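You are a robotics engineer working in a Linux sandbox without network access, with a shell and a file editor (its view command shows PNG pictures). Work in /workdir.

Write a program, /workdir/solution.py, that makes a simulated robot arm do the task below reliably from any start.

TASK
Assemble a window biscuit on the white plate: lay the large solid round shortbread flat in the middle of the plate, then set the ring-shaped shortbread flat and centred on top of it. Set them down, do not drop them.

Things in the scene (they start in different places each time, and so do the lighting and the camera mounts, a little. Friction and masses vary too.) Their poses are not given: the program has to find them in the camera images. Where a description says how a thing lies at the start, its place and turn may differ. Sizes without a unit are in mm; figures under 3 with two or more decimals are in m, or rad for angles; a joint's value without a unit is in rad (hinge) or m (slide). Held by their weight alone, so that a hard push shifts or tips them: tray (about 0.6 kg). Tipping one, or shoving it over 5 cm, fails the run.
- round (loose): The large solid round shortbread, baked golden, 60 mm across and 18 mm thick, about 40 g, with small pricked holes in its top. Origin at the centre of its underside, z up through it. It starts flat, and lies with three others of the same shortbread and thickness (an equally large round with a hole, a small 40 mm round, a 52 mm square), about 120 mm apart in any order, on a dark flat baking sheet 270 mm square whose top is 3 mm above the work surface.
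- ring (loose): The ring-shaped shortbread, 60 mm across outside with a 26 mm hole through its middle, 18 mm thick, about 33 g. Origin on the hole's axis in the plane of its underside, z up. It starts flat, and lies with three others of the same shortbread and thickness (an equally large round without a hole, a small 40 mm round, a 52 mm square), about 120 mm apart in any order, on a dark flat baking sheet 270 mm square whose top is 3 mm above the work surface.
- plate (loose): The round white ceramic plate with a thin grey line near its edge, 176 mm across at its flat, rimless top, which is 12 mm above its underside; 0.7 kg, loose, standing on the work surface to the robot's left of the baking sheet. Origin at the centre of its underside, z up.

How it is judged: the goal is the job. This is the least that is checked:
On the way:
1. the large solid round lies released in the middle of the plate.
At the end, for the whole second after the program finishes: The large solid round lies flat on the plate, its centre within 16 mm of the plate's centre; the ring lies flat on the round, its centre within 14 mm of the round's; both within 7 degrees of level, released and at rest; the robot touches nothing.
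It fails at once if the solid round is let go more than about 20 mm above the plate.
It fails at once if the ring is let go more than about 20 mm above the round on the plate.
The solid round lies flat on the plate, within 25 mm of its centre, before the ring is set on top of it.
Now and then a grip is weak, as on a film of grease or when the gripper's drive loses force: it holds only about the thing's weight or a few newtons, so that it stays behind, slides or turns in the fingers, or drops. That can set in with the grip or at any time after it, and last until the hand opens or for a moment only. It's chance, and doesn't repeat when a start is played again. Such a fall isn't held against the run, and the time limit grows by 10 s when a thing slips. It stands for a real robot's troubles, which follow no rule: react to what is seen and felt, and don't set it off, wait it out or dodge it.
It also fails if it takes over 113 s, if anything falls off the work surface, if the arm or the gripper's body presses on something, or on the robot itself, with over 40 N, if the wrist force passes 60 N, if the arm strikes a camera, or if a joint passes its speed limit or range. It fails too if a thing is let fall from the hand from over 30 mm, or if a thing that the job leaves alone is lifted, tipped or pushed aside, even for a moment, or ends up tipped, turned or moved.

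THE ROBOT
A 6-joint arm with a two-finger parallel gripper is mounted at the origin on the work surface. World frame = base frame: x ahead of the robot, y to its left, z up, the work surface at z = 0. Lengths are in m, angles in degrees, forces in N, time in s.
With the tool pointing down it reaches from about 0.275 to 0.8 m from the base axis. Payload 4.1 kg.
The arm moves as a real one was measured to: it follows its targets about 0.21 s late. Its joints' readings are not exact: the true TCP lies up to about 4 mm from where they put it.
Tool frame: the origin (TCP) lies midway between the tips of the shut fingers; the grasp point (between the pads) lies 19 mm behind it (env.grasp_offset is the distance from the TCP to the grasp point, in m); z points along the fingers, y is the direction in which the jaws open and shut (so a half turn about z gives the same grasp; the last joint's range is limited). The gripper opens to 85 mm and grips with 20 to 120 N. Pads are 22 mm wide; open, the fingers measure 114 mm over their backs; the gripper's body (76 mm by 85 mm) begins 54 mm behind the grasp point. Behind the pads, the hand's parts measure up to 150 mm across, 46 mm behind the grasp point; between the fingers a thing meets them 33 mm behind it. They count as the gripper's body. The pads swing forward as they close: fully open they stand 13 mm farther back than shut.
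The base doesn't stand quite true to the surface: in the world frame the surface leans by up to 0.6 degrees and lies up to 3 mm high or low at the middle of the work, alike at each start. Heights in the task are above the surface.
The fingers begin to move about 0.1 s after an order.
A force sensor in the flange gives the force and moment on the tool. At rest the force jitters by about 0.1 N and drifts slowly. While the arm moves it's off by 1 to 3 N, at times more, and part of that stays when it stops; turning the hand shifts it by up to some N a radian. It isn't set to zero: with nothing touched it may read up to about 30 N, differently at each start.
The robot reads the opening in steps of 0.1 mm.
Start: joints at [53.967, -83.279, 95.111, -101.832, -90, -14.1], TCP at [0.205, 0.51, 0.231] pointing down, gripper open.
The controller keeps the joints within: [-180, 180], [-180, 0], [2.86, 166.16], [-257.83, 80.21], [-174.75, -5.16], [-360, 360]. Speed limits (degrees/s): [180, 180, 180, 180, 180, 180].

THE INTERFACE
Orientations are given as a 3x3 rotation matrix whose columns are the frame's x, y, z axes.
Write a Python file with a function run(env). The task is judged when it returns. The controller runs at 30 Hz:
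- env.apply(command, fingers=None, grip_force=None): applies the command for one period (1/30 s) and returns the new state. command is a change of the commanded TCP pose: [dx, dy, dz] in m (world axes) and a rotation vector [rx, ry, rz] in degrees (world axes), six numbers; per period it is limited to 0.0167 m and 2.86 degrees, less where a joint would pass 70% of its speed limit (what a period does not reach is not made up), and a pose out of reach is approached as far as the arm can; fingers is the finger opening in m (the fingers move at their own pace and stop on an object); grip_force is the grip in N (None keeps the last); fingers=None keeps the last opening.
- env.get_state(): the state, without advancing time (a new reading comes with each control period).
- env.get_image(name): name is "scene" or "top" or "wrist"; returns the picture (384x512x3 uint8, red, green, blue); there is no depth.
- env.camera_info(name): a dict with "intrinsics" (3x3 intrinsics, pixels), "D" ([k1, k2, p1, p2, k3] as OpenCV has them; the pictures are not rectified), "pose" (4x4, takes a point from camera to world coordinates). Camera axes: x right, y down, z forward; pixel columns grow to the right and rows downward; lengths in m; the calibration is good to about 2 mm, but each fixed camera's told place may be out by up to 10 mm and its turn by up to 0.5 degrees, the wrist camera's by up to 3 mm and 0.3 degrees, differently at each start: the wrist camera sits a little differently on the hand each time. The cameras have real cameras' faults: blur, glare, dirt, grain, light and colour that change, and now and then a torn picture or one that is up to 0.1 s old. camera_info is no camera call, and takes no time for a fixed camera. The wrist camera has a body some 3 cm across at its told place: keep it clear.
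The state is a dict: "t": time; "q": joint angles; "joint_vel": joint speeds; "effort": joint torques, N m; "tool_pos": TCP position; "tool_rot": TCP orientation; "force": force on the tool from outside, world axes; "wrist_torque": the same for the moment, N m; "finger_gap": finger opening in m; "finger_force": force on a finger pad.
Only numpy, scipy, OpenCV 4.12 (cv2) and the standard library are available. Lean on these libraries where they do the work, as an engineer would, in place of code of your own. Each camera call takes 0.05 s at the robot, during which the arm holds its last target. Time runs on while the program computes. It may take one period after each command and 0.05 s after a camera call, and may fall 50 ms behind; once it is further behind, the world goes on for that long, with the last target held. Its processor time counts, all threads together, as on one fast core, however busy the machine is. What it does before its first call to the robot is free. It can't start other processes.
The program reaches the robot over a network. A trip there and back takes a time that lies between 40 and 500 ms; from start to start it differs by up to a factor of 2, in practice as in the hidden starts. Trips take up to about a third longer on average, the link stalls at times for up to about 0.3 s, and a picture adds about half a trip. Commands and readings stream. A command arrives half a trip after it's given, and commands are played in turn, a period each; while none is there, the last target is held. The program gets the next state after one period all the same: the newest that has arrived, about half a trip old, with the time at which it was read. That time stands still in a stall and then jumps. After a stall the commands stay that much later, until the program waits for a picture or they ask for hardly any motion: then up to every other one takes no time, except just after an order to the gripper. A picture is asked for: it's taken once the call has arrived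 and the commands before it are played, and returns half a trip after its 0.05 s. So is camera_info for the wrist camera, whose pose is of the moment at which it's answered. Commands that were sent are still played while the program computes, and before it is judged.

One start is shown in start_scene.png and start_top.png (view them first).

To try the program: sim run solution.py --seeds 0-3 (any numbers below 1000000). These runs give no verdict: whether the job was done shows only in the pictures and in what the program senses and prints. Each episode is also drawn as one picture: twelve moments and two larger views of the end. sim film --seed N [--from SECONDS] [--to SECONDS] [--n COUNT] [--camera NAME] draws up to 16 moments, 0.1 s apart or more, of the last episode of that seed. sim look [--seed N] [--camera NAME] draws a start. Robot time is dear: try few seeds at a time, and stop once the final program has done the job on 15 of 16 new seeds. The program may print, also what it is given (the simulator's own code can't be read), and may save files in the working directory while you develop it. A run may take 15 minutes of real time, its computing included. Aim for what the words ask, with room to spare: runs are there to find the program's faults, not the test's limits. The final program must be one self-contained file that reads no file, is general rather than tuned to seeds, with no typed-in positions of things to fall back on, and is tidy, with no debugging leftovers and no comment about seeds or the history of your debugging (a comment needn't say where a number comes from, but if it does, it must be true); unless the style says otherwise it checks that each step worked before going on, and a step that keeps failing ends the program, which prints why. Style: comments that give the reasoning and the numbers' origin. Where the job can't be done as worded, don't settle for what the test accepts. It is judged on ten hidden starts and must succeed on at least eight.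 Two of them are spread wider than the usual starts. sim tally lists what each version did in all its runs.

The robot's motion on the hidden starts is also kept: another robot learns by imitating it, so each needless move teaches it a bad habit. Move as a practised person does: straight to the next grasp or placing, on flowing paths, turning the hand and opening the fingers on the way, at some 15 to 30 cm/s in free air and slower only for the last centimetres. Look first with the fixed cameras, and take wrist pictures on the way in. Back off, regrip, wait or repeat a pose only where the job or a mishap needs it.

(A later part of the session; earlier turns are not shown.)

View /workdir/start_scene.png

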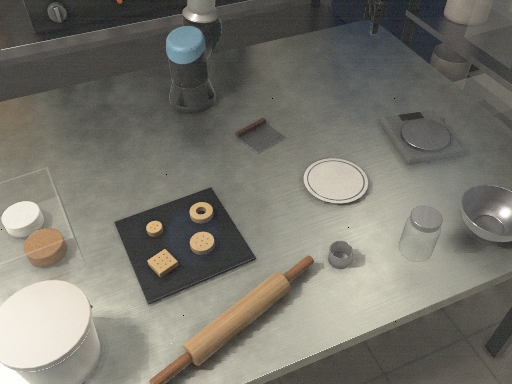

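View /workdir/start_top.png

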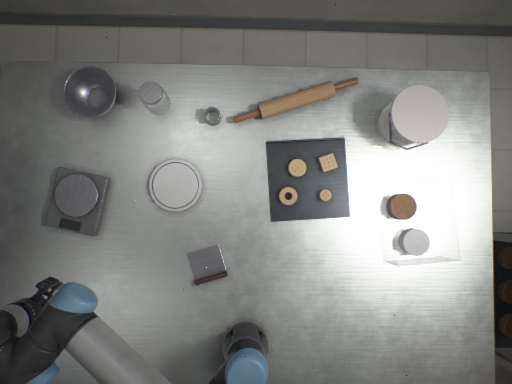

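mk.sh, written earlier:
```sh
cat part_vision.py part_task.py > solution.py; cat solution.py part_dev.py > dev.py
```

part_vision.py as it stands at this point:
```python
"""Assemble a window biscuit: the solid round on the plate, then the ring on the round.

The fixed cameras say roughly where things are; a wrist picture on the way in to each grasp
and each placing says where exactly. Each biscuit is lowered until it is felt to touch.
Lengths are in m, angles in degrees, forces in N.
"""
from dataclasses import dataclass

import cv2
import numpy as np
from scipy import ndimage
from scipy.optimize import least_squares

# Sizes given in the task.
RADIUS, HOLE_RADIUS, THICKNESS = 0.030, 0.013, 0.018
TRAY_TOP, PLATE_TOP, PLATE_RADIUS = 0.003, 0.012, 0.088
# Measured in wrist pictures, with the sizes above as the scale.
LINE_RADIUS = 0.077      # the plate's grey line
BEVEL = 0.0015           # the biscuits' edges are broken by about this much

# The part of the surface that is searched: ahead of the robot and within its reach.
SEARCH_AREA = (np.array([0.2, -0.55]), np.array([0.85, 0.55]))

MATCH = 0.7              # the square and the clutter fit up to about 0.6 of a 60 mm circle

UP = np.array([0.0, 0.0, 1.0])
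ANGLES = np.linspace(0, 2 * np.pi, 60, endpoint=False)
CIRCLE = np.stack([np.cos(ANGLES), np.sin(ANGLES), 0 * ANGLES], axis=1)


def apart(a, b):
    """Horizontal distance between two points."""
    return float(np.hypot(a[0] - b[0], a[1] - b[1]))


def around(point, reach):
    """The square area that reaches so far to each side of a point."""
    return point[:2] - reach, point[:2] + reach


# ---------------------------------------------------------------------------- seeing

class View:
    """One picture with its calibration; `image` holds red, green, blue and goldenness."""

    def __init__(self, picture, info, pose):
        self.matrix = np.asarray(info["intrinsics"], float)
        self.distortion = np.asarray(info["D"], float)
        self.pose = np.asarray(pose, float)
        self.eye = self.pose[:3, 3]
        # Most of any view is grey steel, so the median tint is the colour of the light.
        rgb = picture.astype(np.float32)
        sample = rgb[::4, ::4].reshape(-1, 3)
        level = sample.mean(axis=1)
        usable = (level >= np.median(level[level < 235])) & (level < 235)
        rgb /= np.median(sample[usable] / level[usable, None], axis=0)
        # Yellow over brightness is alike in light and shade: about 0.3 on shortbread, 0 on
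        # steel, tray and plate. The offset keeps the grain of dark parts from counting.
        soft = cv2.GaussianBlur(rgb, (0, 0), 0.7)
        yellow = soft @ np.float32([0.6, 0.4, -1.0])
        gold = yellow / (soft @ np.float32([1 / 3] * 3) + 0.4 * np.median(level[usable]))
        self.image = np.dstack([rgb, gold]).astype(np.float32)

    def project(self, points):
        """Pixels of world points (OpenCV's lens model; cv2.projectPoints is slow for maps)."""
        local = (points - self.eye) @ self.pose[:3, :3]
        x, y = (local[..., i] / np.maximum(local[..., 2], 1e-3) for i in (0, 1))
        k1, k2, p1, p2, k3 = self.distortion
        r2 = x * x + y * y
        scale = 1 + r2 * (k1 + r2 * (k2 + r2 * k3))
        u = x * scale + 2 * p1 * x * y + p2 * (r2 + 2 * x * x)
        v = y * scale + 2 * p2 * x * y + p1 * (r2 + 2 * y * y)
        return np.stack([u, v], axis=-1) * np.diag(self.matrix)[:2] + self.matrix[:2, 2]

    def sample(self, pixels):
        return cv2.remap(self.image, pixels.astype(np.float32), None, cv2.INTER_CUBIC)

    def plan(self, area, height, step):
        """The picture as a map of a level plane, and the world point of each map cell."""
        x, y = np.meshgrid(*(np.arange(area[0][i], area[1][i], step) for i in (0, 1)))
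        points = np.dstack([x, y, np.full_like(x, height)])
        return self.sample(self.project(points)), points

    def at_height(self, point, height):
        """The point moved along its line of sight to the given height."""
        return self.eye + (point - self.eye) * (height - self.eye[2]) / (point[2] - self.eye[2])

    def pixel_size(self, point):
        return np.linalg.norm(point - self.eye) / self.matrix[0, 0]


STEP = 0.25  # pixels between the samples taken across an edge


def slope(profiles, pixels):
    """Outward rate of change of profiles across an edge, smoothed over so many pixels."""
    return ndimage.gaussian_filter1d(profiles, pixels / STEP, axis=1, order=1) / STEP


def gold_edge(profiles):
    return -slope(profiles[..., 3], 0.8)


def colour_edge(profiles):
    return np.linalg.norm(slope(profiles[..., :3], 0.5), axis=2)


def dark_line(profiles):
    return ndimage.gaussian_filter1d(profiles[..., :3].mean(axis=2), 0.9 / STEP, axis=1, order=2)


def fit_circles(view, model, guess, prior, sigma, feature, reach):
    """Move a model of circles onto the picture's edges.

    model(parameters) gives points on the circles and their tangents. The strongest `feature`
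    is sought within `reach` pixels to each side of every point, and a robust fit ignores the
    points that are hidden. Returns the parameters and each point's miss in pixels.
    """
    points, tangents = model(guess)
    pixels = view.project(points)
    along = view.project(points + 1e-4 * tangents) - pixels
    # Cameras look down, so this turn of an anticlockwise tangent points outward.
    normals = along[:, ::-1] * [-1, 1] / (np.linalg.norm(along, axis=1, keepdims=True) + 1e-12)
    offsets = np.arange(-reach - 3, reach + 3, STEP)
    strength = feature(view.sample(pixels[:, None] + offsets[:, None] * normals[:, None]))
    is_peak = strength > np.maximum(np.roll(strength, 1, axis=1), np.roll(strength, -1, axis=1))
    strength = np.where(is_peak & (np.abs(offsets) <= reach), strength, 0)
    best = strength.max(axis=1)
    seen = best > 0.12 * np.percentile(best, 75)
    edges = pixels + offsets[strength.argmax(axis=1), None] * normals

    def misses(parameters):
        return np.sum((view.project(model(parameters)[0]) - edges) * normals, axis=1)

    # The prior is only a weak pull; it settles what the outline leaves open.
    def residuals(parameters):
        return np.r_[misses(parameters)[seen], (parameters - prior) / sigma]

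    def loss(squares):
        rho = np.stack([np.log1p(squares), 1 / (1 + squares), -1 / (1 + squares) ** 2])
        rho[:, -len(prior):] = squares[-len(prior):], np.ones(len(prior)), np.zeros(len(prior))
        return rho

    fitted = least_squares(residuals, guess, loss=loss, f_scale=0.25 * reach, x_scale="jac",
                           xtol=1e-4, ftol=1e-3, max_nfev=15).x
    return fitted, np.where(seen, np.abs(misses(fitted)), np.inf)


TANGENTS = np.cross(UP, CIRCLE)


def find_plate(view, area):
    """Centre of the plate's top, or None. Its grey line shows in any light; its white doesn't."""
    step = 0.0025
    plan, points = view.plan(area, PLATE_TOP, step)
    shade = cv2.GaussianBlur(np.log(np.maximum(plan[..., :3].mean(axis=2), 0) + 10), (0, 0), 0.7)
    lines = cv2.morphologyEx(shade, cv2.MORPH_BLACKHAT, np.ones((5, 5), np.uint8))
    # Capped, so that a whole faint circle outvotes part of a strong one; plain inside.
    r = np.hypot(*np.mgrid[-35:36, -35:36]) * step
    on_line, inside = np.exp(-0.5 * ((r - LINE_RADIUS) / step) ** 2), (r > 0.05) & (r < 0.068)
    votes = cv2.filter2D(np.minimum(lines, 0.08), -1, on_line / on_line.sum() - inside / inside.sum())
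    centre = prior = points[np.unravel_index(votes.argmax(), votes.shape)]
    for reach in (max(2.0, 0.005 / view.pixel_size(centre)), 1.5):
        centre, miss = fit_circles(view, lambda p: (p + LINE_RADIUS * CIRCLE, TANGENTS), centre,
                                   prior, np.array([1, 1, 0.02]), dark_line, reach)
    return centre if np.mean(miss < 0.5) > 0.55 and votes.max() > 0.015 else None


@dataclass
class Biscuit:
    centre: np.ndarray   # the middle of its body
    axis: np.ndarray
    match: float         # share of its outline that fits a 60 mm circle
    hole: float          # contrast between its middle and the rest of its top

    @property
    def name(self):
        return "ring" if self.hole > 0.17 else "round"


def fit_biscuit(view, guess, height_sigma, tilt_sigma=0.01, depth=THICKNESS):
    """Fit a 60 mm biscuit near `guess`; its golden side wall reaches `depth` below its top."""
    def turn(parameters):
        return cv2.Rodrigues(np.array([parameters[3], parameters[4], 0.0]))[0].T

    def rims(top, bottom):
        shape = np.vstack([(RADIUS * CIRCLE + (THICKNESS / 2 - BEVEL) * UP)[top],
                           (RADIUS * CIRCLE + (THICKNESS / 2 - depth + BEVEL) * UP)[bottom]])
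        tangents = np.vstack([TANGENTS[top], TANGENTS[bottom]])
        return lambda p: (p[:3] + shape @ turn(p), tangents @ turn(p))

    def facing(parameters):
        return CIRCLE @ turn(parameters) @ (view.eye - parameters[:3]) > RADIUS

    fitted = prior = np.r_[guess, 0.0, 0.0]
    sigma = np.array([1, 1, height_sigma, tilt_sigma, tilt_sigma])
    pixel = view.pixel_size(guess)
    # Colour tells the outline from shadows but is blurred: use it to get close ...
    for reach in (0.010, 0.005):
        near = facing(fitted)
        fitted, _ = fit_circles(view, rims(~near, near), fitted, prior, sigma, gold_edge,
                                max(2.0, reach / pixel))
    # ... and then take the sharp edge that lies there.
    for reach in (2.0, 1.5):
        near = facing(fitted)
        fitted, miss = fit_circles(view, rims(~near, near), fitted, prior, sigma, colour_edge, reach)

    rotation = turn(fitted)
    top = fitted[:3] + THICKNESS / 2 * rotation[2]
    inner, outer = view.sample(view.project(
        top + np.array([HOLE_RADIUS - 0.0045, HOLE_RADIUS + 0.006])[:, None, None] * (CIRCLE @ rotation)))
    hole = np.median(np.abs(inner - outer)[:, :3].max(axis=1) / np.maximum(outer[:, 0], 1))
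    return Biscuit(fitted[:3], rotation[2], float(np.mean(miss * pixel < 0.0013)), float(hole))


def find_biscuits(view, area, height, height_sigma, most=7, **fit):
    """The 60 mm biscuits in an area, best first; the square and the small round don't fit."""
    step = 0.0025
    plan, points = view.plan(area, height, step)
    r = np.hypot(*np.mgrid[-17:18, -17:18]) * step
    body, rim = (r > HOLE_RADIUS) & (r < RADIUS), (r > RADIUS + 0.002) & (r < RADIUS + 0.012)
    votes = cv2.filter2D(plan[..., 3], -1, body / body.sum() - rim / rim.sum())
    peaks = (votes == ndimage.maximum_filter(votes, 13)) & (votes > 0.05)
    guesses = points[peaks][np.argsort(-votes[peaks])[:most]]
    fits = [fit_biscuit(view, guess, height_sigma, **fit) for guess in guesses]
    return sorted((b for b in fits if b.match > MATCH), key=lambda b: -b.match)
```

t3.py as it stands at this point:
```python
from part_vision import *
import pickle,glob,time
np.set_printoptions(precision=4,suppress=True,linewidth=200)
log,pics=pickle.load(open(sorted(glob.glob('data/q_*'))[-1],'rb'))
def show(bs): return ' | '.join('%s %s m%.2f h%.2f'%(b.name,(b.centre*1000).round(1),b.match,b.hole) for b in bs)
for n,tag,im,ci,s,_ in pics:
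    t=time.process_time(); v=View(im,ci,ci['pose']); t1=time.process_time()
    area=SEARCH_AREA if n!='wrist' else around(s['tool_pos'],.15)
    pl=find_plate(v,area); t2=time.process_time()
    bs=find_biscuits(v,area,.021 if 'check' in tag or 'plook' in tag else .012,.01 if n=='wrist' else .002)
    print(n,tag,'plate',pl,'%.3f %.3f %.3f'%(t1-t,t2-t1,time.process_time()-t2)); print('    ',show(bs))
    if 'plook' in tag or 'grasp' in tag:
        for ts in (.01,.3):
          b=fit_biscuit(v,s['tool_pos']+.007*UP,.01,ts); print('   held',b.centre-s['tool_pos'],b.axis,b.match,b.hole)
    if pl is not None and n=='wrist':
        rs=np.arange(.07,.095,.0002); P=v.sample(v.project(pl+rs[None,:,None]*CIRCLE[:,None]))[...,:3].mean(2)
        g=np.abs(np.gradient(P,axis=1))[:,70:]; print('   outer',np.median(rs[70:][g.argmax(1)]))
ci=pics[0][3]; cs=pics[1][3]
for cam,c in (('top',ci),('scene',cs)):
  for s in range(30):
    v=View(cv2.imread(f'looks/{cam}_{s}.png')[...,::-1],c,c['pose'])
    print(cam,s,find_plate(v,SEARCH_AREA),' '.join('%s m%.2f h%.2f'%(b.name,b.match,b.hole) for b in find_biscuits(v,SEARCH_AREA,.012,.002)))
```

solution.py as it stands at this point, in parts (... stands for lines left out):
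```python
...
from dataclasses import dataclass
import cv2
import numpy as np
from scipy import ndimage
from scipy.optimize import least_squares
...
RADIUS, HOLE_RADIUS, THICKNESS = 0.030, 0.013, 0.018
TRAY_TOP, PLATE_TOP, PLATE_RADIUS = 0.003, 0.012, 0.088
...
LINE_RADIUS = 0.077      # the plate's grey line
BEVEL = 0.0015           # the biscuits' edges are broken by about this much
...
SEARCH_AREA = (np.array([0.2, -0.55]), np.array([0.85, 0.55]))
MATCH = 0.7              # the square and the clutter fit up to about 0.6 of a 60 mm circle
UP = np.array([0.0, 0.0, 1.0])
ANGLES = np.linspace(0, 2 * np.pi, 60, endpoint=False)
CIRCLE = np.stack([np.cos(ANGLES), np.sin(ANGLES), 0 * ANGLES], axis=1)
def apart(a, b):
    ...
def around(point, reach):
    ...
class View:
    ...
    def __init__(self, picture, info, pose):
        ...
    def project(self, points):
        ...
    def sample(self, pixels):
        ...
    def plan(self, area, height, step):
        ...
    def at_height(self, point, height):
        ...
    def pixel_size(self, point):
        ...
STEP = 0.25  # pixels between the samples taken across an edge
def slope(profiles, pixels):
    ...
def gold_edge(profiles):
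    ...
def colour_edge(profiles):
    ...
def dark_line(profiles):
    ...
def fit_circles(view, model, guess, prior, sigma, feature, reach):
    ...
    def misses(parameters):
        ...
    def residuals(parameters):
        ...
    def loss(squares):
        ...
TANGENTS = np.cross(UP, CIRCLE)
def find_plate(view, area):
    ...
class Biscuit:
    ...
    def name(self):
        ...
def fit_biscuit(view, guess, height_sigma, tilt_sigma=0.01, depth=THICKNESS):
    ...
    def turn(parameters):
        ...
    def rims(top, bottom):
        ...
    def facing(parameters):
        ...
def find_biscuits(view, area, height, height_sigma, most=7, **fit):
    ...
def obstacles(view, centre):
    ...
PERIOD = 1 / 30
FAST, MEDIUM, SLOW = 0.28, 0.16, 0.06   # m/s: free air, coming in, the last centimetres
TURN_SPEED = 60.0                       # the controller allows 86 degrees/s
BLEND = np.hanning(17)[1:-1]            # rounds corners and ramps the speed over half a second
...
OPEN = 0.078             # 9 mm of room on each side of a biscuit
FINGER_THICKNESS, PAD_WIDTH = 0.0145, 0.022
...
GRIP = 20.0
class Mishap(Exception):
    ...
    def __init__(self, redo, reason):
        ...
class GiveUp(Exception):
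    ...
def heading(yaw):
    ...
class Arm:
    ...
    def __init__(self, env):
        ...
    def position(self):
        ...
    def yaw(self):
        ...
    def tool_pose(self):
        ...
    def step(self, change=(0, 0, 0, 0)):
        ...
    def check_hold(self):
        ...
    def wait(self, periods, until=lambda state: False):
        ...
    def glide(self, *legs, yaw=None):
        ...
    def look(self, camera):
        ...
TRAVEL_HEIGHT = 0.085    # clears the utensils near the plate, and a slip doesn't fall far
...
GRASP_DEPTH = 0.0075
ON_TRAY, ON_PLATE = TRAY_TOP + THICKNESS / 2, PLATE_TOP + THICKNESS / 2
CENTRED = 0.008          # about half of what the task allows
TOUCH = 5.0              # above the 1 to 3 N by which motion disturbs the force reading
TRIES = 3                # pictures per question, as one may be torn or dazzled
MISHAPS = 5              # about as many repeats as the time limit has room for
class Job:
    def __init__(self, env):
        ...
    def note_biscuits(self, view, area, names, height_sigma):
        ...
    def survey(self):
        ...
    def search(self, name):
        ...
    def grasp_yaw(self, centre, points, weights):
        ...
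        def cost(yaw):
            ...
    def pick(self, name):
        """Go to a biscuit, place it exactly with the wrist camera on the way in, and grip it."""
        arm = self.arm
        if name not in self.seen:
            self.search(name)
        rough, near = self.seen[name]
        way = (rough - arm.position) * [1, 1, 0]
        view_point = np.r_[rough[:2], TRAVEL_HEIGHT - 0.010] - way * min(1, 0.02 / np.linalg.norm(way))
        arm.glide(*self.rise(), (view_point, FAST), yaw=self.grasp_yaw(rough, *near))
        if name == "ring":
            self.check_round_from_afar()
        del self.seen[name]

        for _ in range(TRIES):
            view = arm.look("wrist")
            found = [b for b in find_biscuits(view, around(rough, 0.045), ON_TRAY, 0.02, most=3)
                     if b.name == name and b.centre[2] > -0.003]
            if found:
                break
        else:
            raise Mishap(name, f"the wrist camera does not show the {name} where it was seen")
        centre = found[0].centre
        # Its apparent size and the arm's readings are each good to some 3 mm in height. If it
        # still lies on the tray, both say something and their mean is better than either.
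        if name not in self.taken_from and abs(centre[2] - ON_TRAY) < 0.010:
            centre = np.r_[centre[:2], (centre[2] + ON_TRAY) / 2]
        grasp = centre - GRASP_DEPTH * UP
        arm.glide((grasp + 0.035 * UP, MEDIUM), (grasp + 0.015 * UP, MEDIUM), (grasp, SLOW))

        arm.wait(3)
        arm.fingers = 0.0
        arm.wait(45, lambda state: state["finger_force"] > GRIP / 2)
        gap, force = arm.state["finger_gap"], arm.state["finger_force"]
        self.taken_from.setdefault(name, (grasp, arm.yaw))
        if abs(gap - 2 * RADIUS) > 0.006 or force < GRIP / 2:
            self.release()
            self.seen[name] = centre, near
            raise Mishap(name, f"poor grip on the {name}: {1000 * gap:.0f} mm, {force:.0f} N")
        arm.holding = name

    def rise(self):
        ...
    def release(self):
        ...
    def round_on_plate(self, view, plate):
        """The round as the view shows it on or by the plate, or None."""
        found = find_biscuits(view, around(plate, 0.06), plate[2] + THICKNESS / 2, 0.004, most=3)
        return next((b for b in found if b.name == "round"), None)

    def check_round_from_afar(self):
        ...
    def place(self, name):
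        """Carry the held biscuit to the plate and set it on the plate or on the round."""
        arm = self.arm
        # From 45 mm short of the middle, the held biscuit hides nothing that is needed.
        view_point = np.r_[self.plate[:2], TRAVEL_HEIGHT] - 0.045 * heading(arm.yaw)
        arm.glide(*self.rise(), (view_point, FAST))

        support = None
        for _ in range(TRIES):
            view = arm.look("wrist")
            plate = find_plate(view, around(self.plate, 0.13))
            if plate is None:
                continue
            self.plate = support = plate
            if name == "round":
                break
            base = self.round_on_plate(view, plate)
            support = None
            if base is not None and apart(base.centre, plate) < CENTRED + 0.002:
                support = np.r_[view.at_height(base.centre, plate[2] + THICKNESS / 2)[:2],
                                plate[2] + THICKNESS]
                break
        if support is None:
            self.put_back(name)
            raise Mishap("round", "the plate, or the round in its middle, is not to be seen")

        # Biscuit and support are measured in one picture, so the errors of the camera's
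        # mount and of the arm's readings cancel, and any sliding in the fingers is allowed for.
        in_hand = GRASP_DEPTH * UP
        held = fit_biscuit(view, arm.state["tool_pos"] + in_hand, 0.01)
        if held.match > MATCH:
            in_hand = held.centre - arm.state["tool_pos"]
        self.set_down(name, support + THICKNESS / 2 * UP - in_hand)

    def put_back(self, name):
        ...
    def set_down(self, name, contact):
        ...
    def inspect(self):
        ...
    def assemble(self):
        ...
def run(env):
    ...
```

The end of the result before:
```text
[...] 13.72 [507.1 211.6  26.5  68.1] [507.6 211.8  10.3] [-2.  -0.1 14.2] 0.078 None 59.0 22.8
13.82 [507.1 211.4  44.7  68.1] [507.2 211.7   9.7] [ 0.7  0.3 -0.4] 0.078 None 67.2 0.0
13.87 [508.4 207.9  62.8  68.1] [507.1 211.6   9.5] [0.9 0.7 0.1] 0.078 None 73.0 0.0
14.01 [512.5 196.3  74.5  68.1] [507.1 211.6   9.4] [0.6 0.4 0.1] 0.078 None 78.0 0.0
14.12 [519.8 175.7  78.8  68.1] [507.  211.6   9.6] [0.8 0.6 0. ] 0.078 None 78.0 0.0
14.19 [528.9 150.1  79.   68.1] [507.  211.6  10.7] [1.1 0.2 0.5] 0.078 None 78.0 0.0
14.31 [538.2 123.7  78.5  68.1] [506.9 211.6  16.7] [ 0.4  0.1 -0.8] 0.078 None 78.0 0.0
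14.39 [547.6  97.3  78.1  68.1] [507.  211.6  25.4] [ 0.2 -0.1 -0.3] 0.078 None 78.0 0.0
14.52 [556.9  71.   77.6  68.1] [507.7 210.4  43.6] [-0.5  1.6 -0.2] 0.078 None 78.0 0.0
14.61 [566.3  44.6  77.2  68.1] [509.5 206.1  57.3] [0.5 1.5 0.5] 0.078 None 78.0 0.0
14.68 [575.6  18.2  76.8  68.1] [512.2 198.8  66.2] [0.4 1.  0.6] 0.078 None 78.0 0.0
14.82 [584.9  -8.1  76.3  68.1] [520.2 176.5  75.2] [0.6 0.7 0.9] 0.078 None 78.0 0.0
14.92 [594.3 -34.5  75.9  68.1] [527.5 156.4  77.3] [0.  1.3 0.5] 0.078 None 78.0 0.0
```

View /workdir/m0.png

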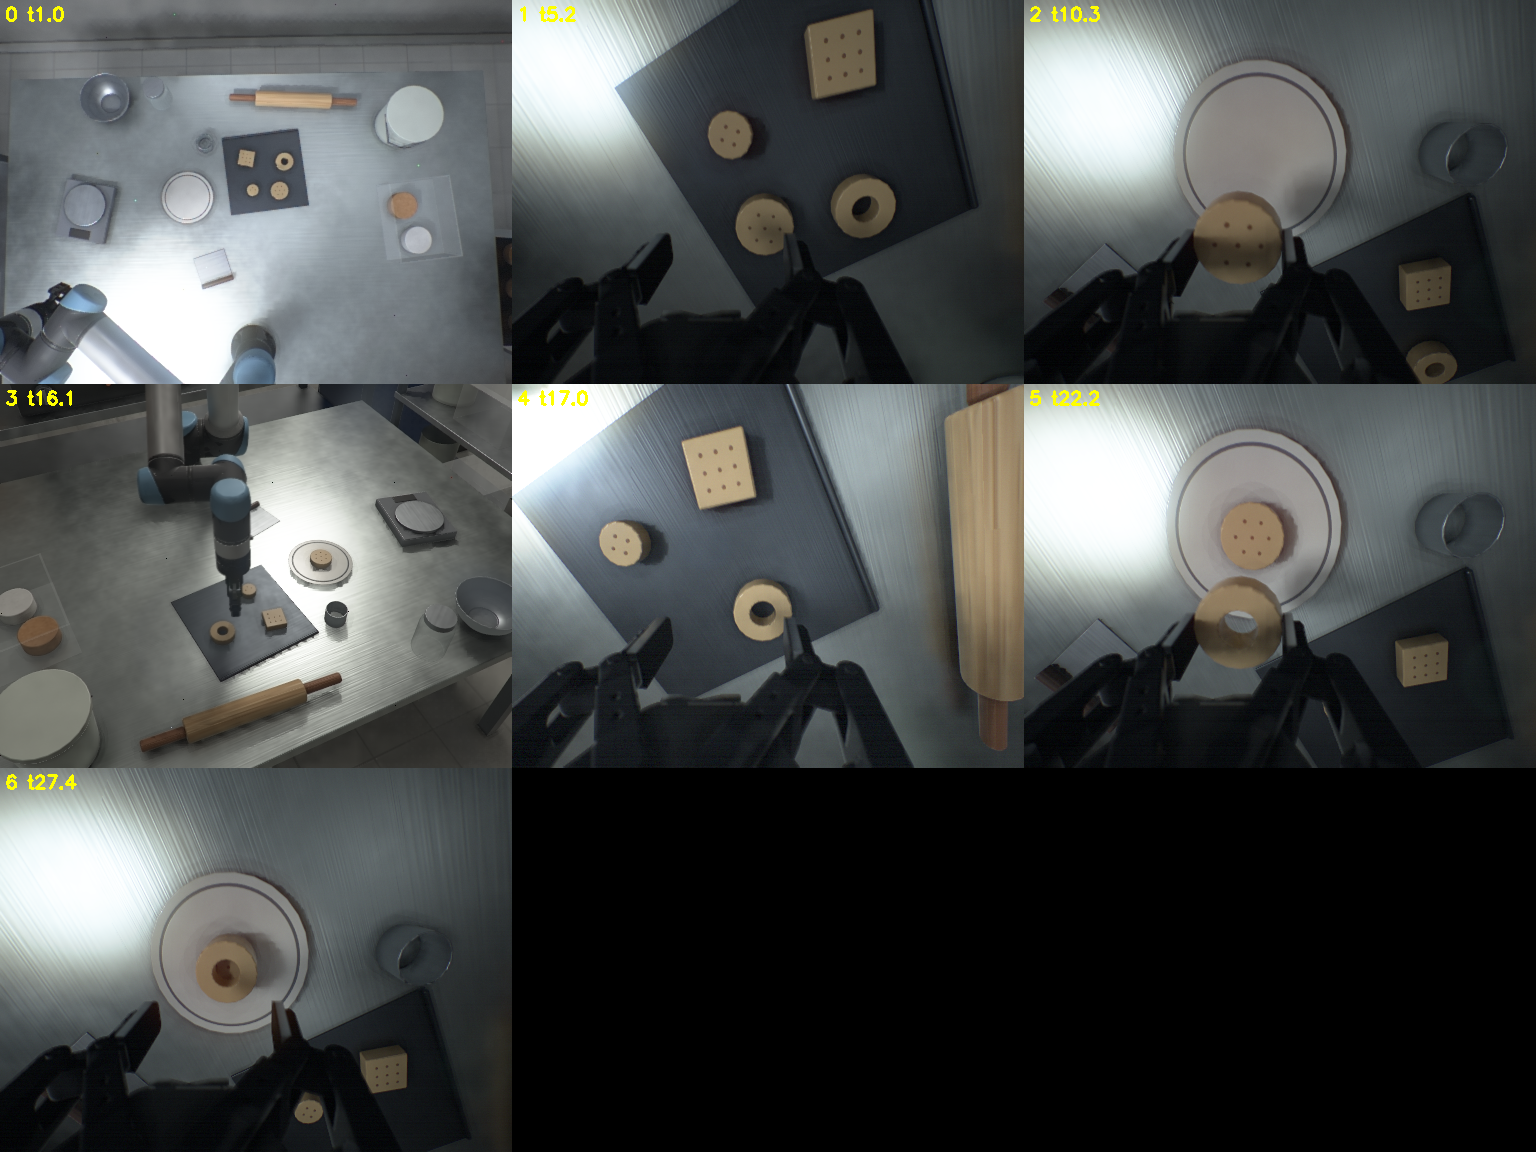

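```bash
cd /workdir; python3 - <<'E'
s=open('part_vision.py').read()
s=s.replace('''    inner, outer = view.sample(view.project(
        top + np.array([HOLE_RADIUS - 0.0045, HOLE_RADIUS + 0.006])[:, None, None] * (CIRCLE @ rotation)))
''','''    # Compare just inside and just outside the hole's rim, so that soft shadows don't count.
    radii = HOLE_RADIUS + np.clip(2 * pixel, 0.002, 0.005) * np.array([-1, 1])
    inner, outer = view.sample(view.project(top + radii[:, None, None] * (CIRCLE @ rotation)))
''')
open('part_vision.py','w').write(s)
s=open('part_task.py').read()
s=s.replace('''        way = (rough - arm.position) * [1, 1, 0]
        view_point = np.r_[rough[:2], TRAVEL_HEIGHT - 0.010] - way * min(1, 0.02 / np.linalg.norm(way))
''','''        view_point = np.r_[rough[:2], TRAVEL_HEIGHT - 0.005]
''')
s=s.replace('''        return next((b for b in found if b.name == "round"), None)''','''        rounds = [b for b in found if b.name == "round"]
        return min(rounds, key=lambda b: apart(b.centre, plate), default=None)''')
s=s.replace('''        self.set_down(name, support + THICKNESS / 2 * UP - in_hand)''','''        self.set_down(name, support + (THICKNESS / 2 + TOUCH_EARLY) * UP - in_hand)''')
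s=s.replace('''TRIES = 3 ''','''TOUCH_EARLY = 0.001      # measured: the touch comes this much sooner than the picture says
TRIES = 3 ''')
open('part_task.py','w').write(s)
E
sh mk.sh
cat > t4.py <<'E'
from solution import *
import pickle,glob
for f in sorted(glob.glob('data/r_*')):
    L,P=pickle.load(open(f,'rb')); print(f)
    for i,(c,im,info,pose,st) in enumerate(P):
        v=View(im,info,pose)
        if c=='wrist': bs=find_biscuits(v,around(st['tool_pos'],.1),.015,.01)
        else: bs=find_biscuits(v,SEARCH_AREA,.015,.004)
        o=''
        if c!='wrist' and i>0:
            pl=find_plate(v,SEARCH_AREA); 
            if pl is not None:
              b=Job.round_on_plate(None,v,pl); o=b and 'off %.1f'%(1e3*apart(v.at_height(b.centre,pl[2]+.009),pl))
        print('  ',i,c,' '.join('%s m%.2f h%.2f'%(b.name,b.match,b.hole) for b in bs),o)
E
python3 t4.py; sim run dev.py --seeds 3-10
```

```text
data/r_217360523.pkl
   0 top round m1.00 h0.02 ring m0.95 h0.80 
   1 wrist round m0.98 h0.01 
   2 wrist  
   3 scene ring m0.90 h0.64 round m0.87 h0.01 off 0.6
   4 wrist ring m0.97 h0.49 round m0.73 h0.02 
   5 wrist round m1.00 h0.01 
   6 wrist ring m0.95 h0.37 
data/r_217364250.pkl
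   0 top round m0.92 h0.01 ring m0.92 h0.70 
   1 wrist round m0.88 h0.06 ring m0.82 h0.17 ring m0.77 h0.19 
   2 wrist  
   3 scene ring m0.93 h0.66 round m0.82 h0.02 off 0.6
   4 wrist ring m0.90 h0.61 round m0.78 h0.05 
   5 wrist round m0.98 h0.02 round m0.72 h0.04 
   6 wrist ring m0.82 h0.29 
data/r_217365008.pkl
   0 top ring m1.00 h0.79 round m0.95 h0.01 
   1 wrist round m0.97 h0.00 
   2 wrist round m0.82 h0.01 
   3 scene ring m0.77 h0.64 off 0.8
   4 wrist ring m1.00 h0.57 
   5 wrist round m1.00 h0.02 
   6 wrist ring m0.87 h0.23 
seed 3: ran (30.01 s, 0.27 s of it while the program computed)
  peaks (forces smoothed over 0.04 s; joint_speed as a share of its limit): {'wrist_N': 17.44, 'joint_speed': 0.2}
  printed:
         fit 0 top [ 588.5 -294.6   11.4] m0.93 h0.77
         fit 0 top [ 675.3 -220.7   11.6] m0.87 h0.01
         fit 1 wrist [ 671.1 -211.2   12.3] m1.00 h0.01
         fit 2 wrist [387.3 188.5  93.2] m0.97 h0.01
      set_down round pred 11.0 got 12.0 cmd 10.9 F 7.3 t 10.8-13.5 plate [0.3989 0.236  0.0093] grasp (array([ 0.6711, -0.2112,  0.0046]), np.float64(68.06738606202374))
         fit 3 scene [393.1 238.6   4.7] m0.65 h0.01
         fit 5 wrist [ 584.8 -284.1   13. ] m1.00 h0.51
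         fit 5 wrist [ 598.4 -250.1    7.9] m0.80 h0.04
         fit 5 wrist [ 546.2 -284.    24. ] m0.72 h0.05
         fit 6 wrist [398.9 236.2  16.8] m1.00 h0.01
         fit 6 wrist [385.5 193.5  93.4] m1.00 h0.19
      set_down ring pred 28.8 got 29.6 cmd 28.6 F 6.1 t 23.8-26.4 plate [0.3991 0.2359 0.0093] grasp (array([ 0.5848, -0.2841,  0.005 ]), np.float64(73.06738606202352))
         fit 7 wrist [398.7 235.5  35.5] m0.98 h0.40
    Done: the stack stands 0.4 mm from the plate's centre.
    data/r_217464147.pkl
seed 4: ran (44.35 s, 0.37 s of it while the program computed)
  peaks (forces smoothed over 0.04 s; joint_speed as a share of its limit): {'wrist_N': 16.03, 'joint_speed': 0.32}
  printed:
         fit 0 top [633.9  10.9  11.3] m1.00 h0.01
         fit 0 top [630.8 -82.2  11.1] m0.95 h0.70
         fit 1 wrist [638.8  11.2   6.6] m0.87 h0.02
      set_down round pred 1.8 got 2.1 cmd 0.7 F 5.1 t 13.2-16.5 plate [0.5501 0.2422 0.012 ] grasp (array([0.6388, 0.0112, 0.0018]), np.float64(68.06738606149585))
    16.8 s: the plate, or the round in its middle, is not to be seen
         fit 5 wrist [639.1  12.3   8.1] m0.98 h0.12
         fit 5 wrist [771.   -3.1  -6.1] m0.62 h0.02
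         fit 5 wrist [ 754.7 -123.6    3.3] m0.80 h0.08
         fit 5 wrist [ 673.1 -130.6   -8.6] m0.67 h0.06
         fit 5 wrist [530.1  51.8   1.5] m0.82 h0.00
         fit 5 wrist [475.3 -38.8   3.2] m0.75 h0.22
         fit 6 wrist [640.   11.3   6.8] m0.97 h0.02
         fit 7 wrist [573.7 204.5  93.5] m0.98 h0.05
      set_down round pred 6.3 got 7.4 cmd 6.3 F 5.9 t 25.3-28.1 plate [0.5531 0.2434 0.0048] grasp (array([0.6388, 0.0112, 0.0018]), np.float64(68.06738606149585))
         fit 8 scene [542.9 246.4  19.7] m0.95 h0.02
         fit 9 wrist [638.  -82.2   7.4] m0.97 h0.66
         fit 9 wrist [675.6 -88.4  15.7] m0.68 h0.06
         fit 10 wrist [554.3 243.4  13.4] m0.98 h0.02
         fit 10 wrist [594.3 184.9  16. ] m0.62 h0.03
         fit 10 wrist [585.6 213.2  90.6] m1.00 h0.25
      set_down ring pred 27.3 got 27.6 cmd 26.1 F 6.1 t 37.0-40.4 plate [0.5536 0.2434 0.005 ] grasp (array([ 0.638 , -0.0822,  0.0022]), np.float64(138.0673860614956))
         fit 11 wrist [555.5 242.4  30.9] m0.98 h0.46
    Done: the stack stands 1.8 mm from the plate's centre.
    data/r_217485705.pkl
seed 5: ran (28.37 s, 0.17 s of it while the program computed)
  peaks (forces smoothed over 0.04 s; joint_speed as a share of its limit): {'wrist_N': 11.16, 'joint_speed': 0.18}
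  printed:
         fit 0 top [ 687.  -102.6   11.2] m0.95 h0.01
         fit 0 top [564.2 -97.9  11.8] m1.00 h0.77
         fit 1 wrist [688.6 -99.5   8.2] m0.97 h0.02
         fit 2 wrist [540.5 220.4  91.6] m0.98 h0.14
      set_down round pred 9.1 got 9.9 cmd 8.9 F 5.6 t 10.2-12.8 plate [0.5546 0.2652 0.0057] grasp (array([ 0.6886, -0.0995,  0.0026]), np.float64(68.06738606149585))
         fit 3 scene [546.7 262.4  11.4] m0.57 h0.03
         fit 5 wrist [565.  -95.8   8.2] m0.98 h0.64
         fit 5 wrist [561.  -56.2  10.2] m0.82 h0.10
         fit 6 wrist [554.4 265.4  12.9] m0.98 h0.01
         fit 6 wrist [518.5 204.9  16.3] m0.65 h0.02
         fit 6 wrist [538.  223.9  91.5] m0.98 h0.26
      set_down ring pred 27.2 got 27.7 cmd 26.3 F 5.3 t 21.9-24.7 plate [0.5546 0.2652 0.0057] grasp (array([ 0.565 , -0.0958,  0.0026]), np.float64(68.06738606149585))
         fit 7 wrist [554.2 264.8  31.7] m1.00 h0.46
    Done: the stack stands 0.3 mm from the plate's centre.
    data/r_217462039.pkl
seed 6: ran (27.32 s, 0.25 s of it while the program computed)
  peaks (forces smoothed over 0.04 s; joint_speed as a share of its limit): {'wrist_N': 26.34, 'joint_speed': 0.36}
  printed:
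         fit 0 top [444.9 -21.5  12. ] m1.00 h0.03
         fit 0 top [546.4  -5.9  12. ] m0.98 h0.80
         fit 1 wrist [442.7 -22.4   2.4] m0.85 h0.05
         fit 2 wrist [332.5 214.9  97.7] m1.00 h0.11
      set_down round pred 7.7 got 7.5 cmd 6.2 F 12.9 t 9.1-12.4 plate [0.348  0.2561 0.0104] grasp (array([ 0.4427, -0.0224, -0.0003]), np.float64(68.06807361085))
         fit 3 scene [347.6 259.6  13.5] m0.67 h0.01
         fit 5 wrist [548.   -2.7  10.8] m0.95 h0.64
         fit 5 wrist [551.8  37.7  13.4] m0.80 h0.13
         fit 6 wrist [349.2 256.7  15.9] m0.97 h0.06
         fit 6 wrist [364.6 188.3  20.7] m0.80 h0.07
         fit 6 wrist [361.8 214.3  93.2] m1.00 h0.20
      set_down ring pred 30.0 got 30.5 cmd 29.5 F 5.5 t 21.1-23.7 plate [0.3488 0.2557 0.0102] grasp (array([ 0.548 , -0.0027,  0.0039]), np.float64(108.06807361084986))
         fit 7 wrist [349.6 255.8  36.2] m0.97 h0.46
    Done: the stack stands 1.1 mm from the plate's centre.
    data/r_217461569.pkl
seed 7: ran (27.57 s, 0.27 s of it while the program computed)
  peaks (forces smoothed over 0.04 s; joint_speed as a share of its limit): {'wrist_N': 15.54, 'joint_speed': 0.22}
  printed:
         fit 0 top [ 505.4 -138.8   11.6] m1.00 h0.01
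         fit 0 top [ 645.5 -117.5   11. ] m0.85 h0.77
         fit 1 wrist [ 502.3 -135.    11.4] m0.98 h0.01
         fit 2 wrist [421.8 223.6  93. ] m0.97 h0.15
      set_down round pred 10.0 got 11.0 cmd 9.9 F 7.2 t 9.6-12.3 plate [0.4364 0.2681 0.0081] grasp (array([ 0.5023, -0.135 ,  0.0042]), np.float64(68.06738606149585))
         fit 3 scene [431.5 278.5  17.9] m0.58 h0.01
         fit 5 wrist [ 641.5 -114.    10.3] m0.98 h0.55
         fit 5 wrist [644.  -74.5   4. ] m0.73 h0.03
         fit 6 wrist [436.2 268.   15.2] m1.00 h0.01
         fit 6 wrist [418.6 227.7  92.5] m0.98 h0.23
      set_down ring pred 28.6 got 29.3 cmd 28.3 F 5.3 t 21.5-24.0 plate [0.4364 0.268  0.0082] grasp (array([ 0.6415, -0.114 ,  0.0037]), np.float64(68.06738606149585))
         fit 7 wrist [436.3 267.4  34.7] m0.97 h0.42
    Done: the stack stands 0.1 mm from the plate's centre.
    data/r_217507552.pkl
seed 8: ran (29.18 s, 0.33 s of it while the program computed)
  peaks (forces smoothed over 0.04 s; joint_speed as a share of its limit): {'wrist_N': 16.5, 'joint_speed': 0.22}
  printed:
         fit 0 top [ 550.  -211.3   11.2] m0.80 h0.02
         fit 0 top [ 466.3 -269.4   11.1] m0.73 h0.67
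         fit 1 wrist [ 547.  -205.2    9.7] m0.90 h0.01
         fit 2 wrist [485.5 155.3  92.1] m1.00 h0.02
      set_down round pred 11.4 got 10.0 cmd 8.6 F 5.8 t 9.9-13.5 plate [0.4976 0.2004 0.0085] grasp (array([ 0.547 , -0.2052,  0.0033]), np.float64(68.06738606149585))
         fit 3 scene [507.  201.7   1.6] m0.88 h0.01
         fit 4 wrist [ 463.9 -261.1   11.5] m0.97 h0.66
         fit 4 wrist [ 473.9 -222.3   20.1] m0.80 h0.06
         fit 5 wrist [498.8 201.   15.4] m1.00 h0.05
         fit 5 wrist [461.3 139.4  18.8] m0.67 h0.01
         fit 5 wrist [479.3 159.8  92.5] m1.00 h0.45
      set_down ring pred 29.0 got 28.3 cmd 27.0 F 6.1 t 22.5-25.6 plate [0.4976 0.2004 0.0085] grasp (array([ 0.4639, -0.2611,  0.0043]), np.float64(68.06738606149585))
         fit 6 wrist [497.9 198.9  32.1] m0.77 h0.51
    Done: the stack stands 1.2 mm from the plate's centre.
    data/r_217510076.pkl
seed 9: ran (30.95 s, 0.27 s of it while the program computed)
  peaks (forces smoothed over 0.04 s; joint_speed as a share of its limit): {'wrist_N': 13.26, 'joint_speed': 0.25}
  printed:
         fit 0 top [ 687.7 -159.    11.3] m0.95 h0.03
         fit 0 top [ 562.5 -126.3   11.8] m1.00 h0.79
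         fit 1 wrist [ 676.4 -161.7    9.2] m1.00 h0.02
         fit 2 wrist [525.8 284.3  92.6] m0.97 h0.09
      set_down round pred 10.0 got 9.7 cmd 8.3 F 5.2 t 11.2-14.7 plate [0.5281 0.3229 0.0076] grasp (array([ 0.6764, -0.1617,  0.0031]), np.float64(68.06738606149585))
         fit 3 scene [520.8 333.7  14.8] m0.73 h0.02
         fit 4 wrist [ 552.1 -128.9   11.1] m0.95 h0.61
         fit 4 wrist [ 511.3 -138.8   14.6] m0.75 h0.06
         fit 5 wrist [529.  323.8  13.5] m1.00 h0.02
         fit 5 wrist [526.8 277.5  14.1] m0.88 h0.04
         fit 5 wrist [530.9 278.1  92.8] m0.98 h0.20
      set_down ring pred 28.1 got 28.5 cmd 27.2 F 5.4 t 24.1-27.1 plate [0.5289 0.323  0.0079] grasp (array([ 0.5521, -0.1289,  0.004 ]), np.float64(93.06738606149568))
         fit 6 wrist [529.2 322.9  32.9] m0.98 h0.30
    Done: the stack stands 0.9 mm from the plate's centre.
    data/r_217513216.pkl
seed 10: ran (41.83 s, 0.47 s of it while the program computed)
  peaks (forces smoothed over 0.04 s; joint_speed as a share of its limit): {'wrist_N': 22.0, 'joint_speed': 0.24}
  printed:
         fit 0 top [ 655.  -267.5   10.9] m0.80 h0.01
         fit 0 top [ 517.1 -215.6   11.2] m0.90 h0.71
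         fit 1 wrist [ 651.9 -267.6    8.1] m0.97 h0.01
         fit 2 wrist [377.9 163.6  91.8] m1.00 h0.03
      set_down round pred 10.0 got 9.6 cmd 8.3 F 6.2 t 12.2-16.1 plate [0.39   0.2021 0.0069] grasp (array([ 0.6519, -0.2676,  0.0025]), np.float64(68.06738606149585))
         fit 3 scene [396.7 216.7  14.2] m0.93 h0.02
         fit 4 wrist [ 514.2 -215.9   10. ] m0.97 h0.63
    24.2 s: the ring slipped out of the fingers
         fit 5 wrist [ 647.  -135.4    2.4] m0.67 h0.16
         fit 5 wrist [ 505.3 -206.3   15.2] m0.65 h0.30
         fit 5 wrist [ 542.  -180.8   22.9] m0.70 h0.10
         fit 6 scene [ 519.1 -205.    12.2] m0.97 h0.64
         fit 6 scene [395.2 217.6  12.7] m0.93 h0.02
         fit 7 scene [396.6 216.8  14.1] m0.95 h0.02
         fit 8 wrist [ 511.2 -211.3   10.2] m0.98 h0.64
         fit 8 wrist [ 470.1 -219.     9.1] m0.65 h0.10
         fit 8 wrist [ 508.1 -248.7   19.1] m0.72 h0.16
         fit 9 wrist [389.5 206.4  12.6] m0.93 h0.02
         fit 9 wrist [322.7 178.   17.3] m0.75 h0.06
         fit 9 wrist [349.9 183.5  93.2] m1.00 h0.54
      set_down ring pred 26.7 got 27.6 cmd 26.5 F 6.8 t 34.9-37.8 plate [0.3898 0.2053 0.0069] grasp (array([ 0.5142, -0.2159,  0.0035]), np.float64(68.06738606149585))
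         fit 10 wrist [389.7 206.3  33.7] m0.97 h0.53
    Done: the stack stands 1.6 mm from the plate's centre.
    data/r_217566980.pkl
seed 3 drawn, picture: /workdir/pics/film_15_3.png
seed 4 drawn, picture: /workdir/pics/film_15_4.png
seed 5 drawn, picture: /workdir/pics/film_15_5.png
seed 6 drawn, picture: /workdir/pics/film_15_6.png
seed 7 drawn, picture: /workdir/pics/film_15_7.png
seed 8 drawn, picture: /workdir/pics/film_15_8.png
seed 9 drawn, picture: /workdir/pics/film_15_9.png
seed 10 drawn, picture: /workdir/pics/film_15_10.png
8 run
```

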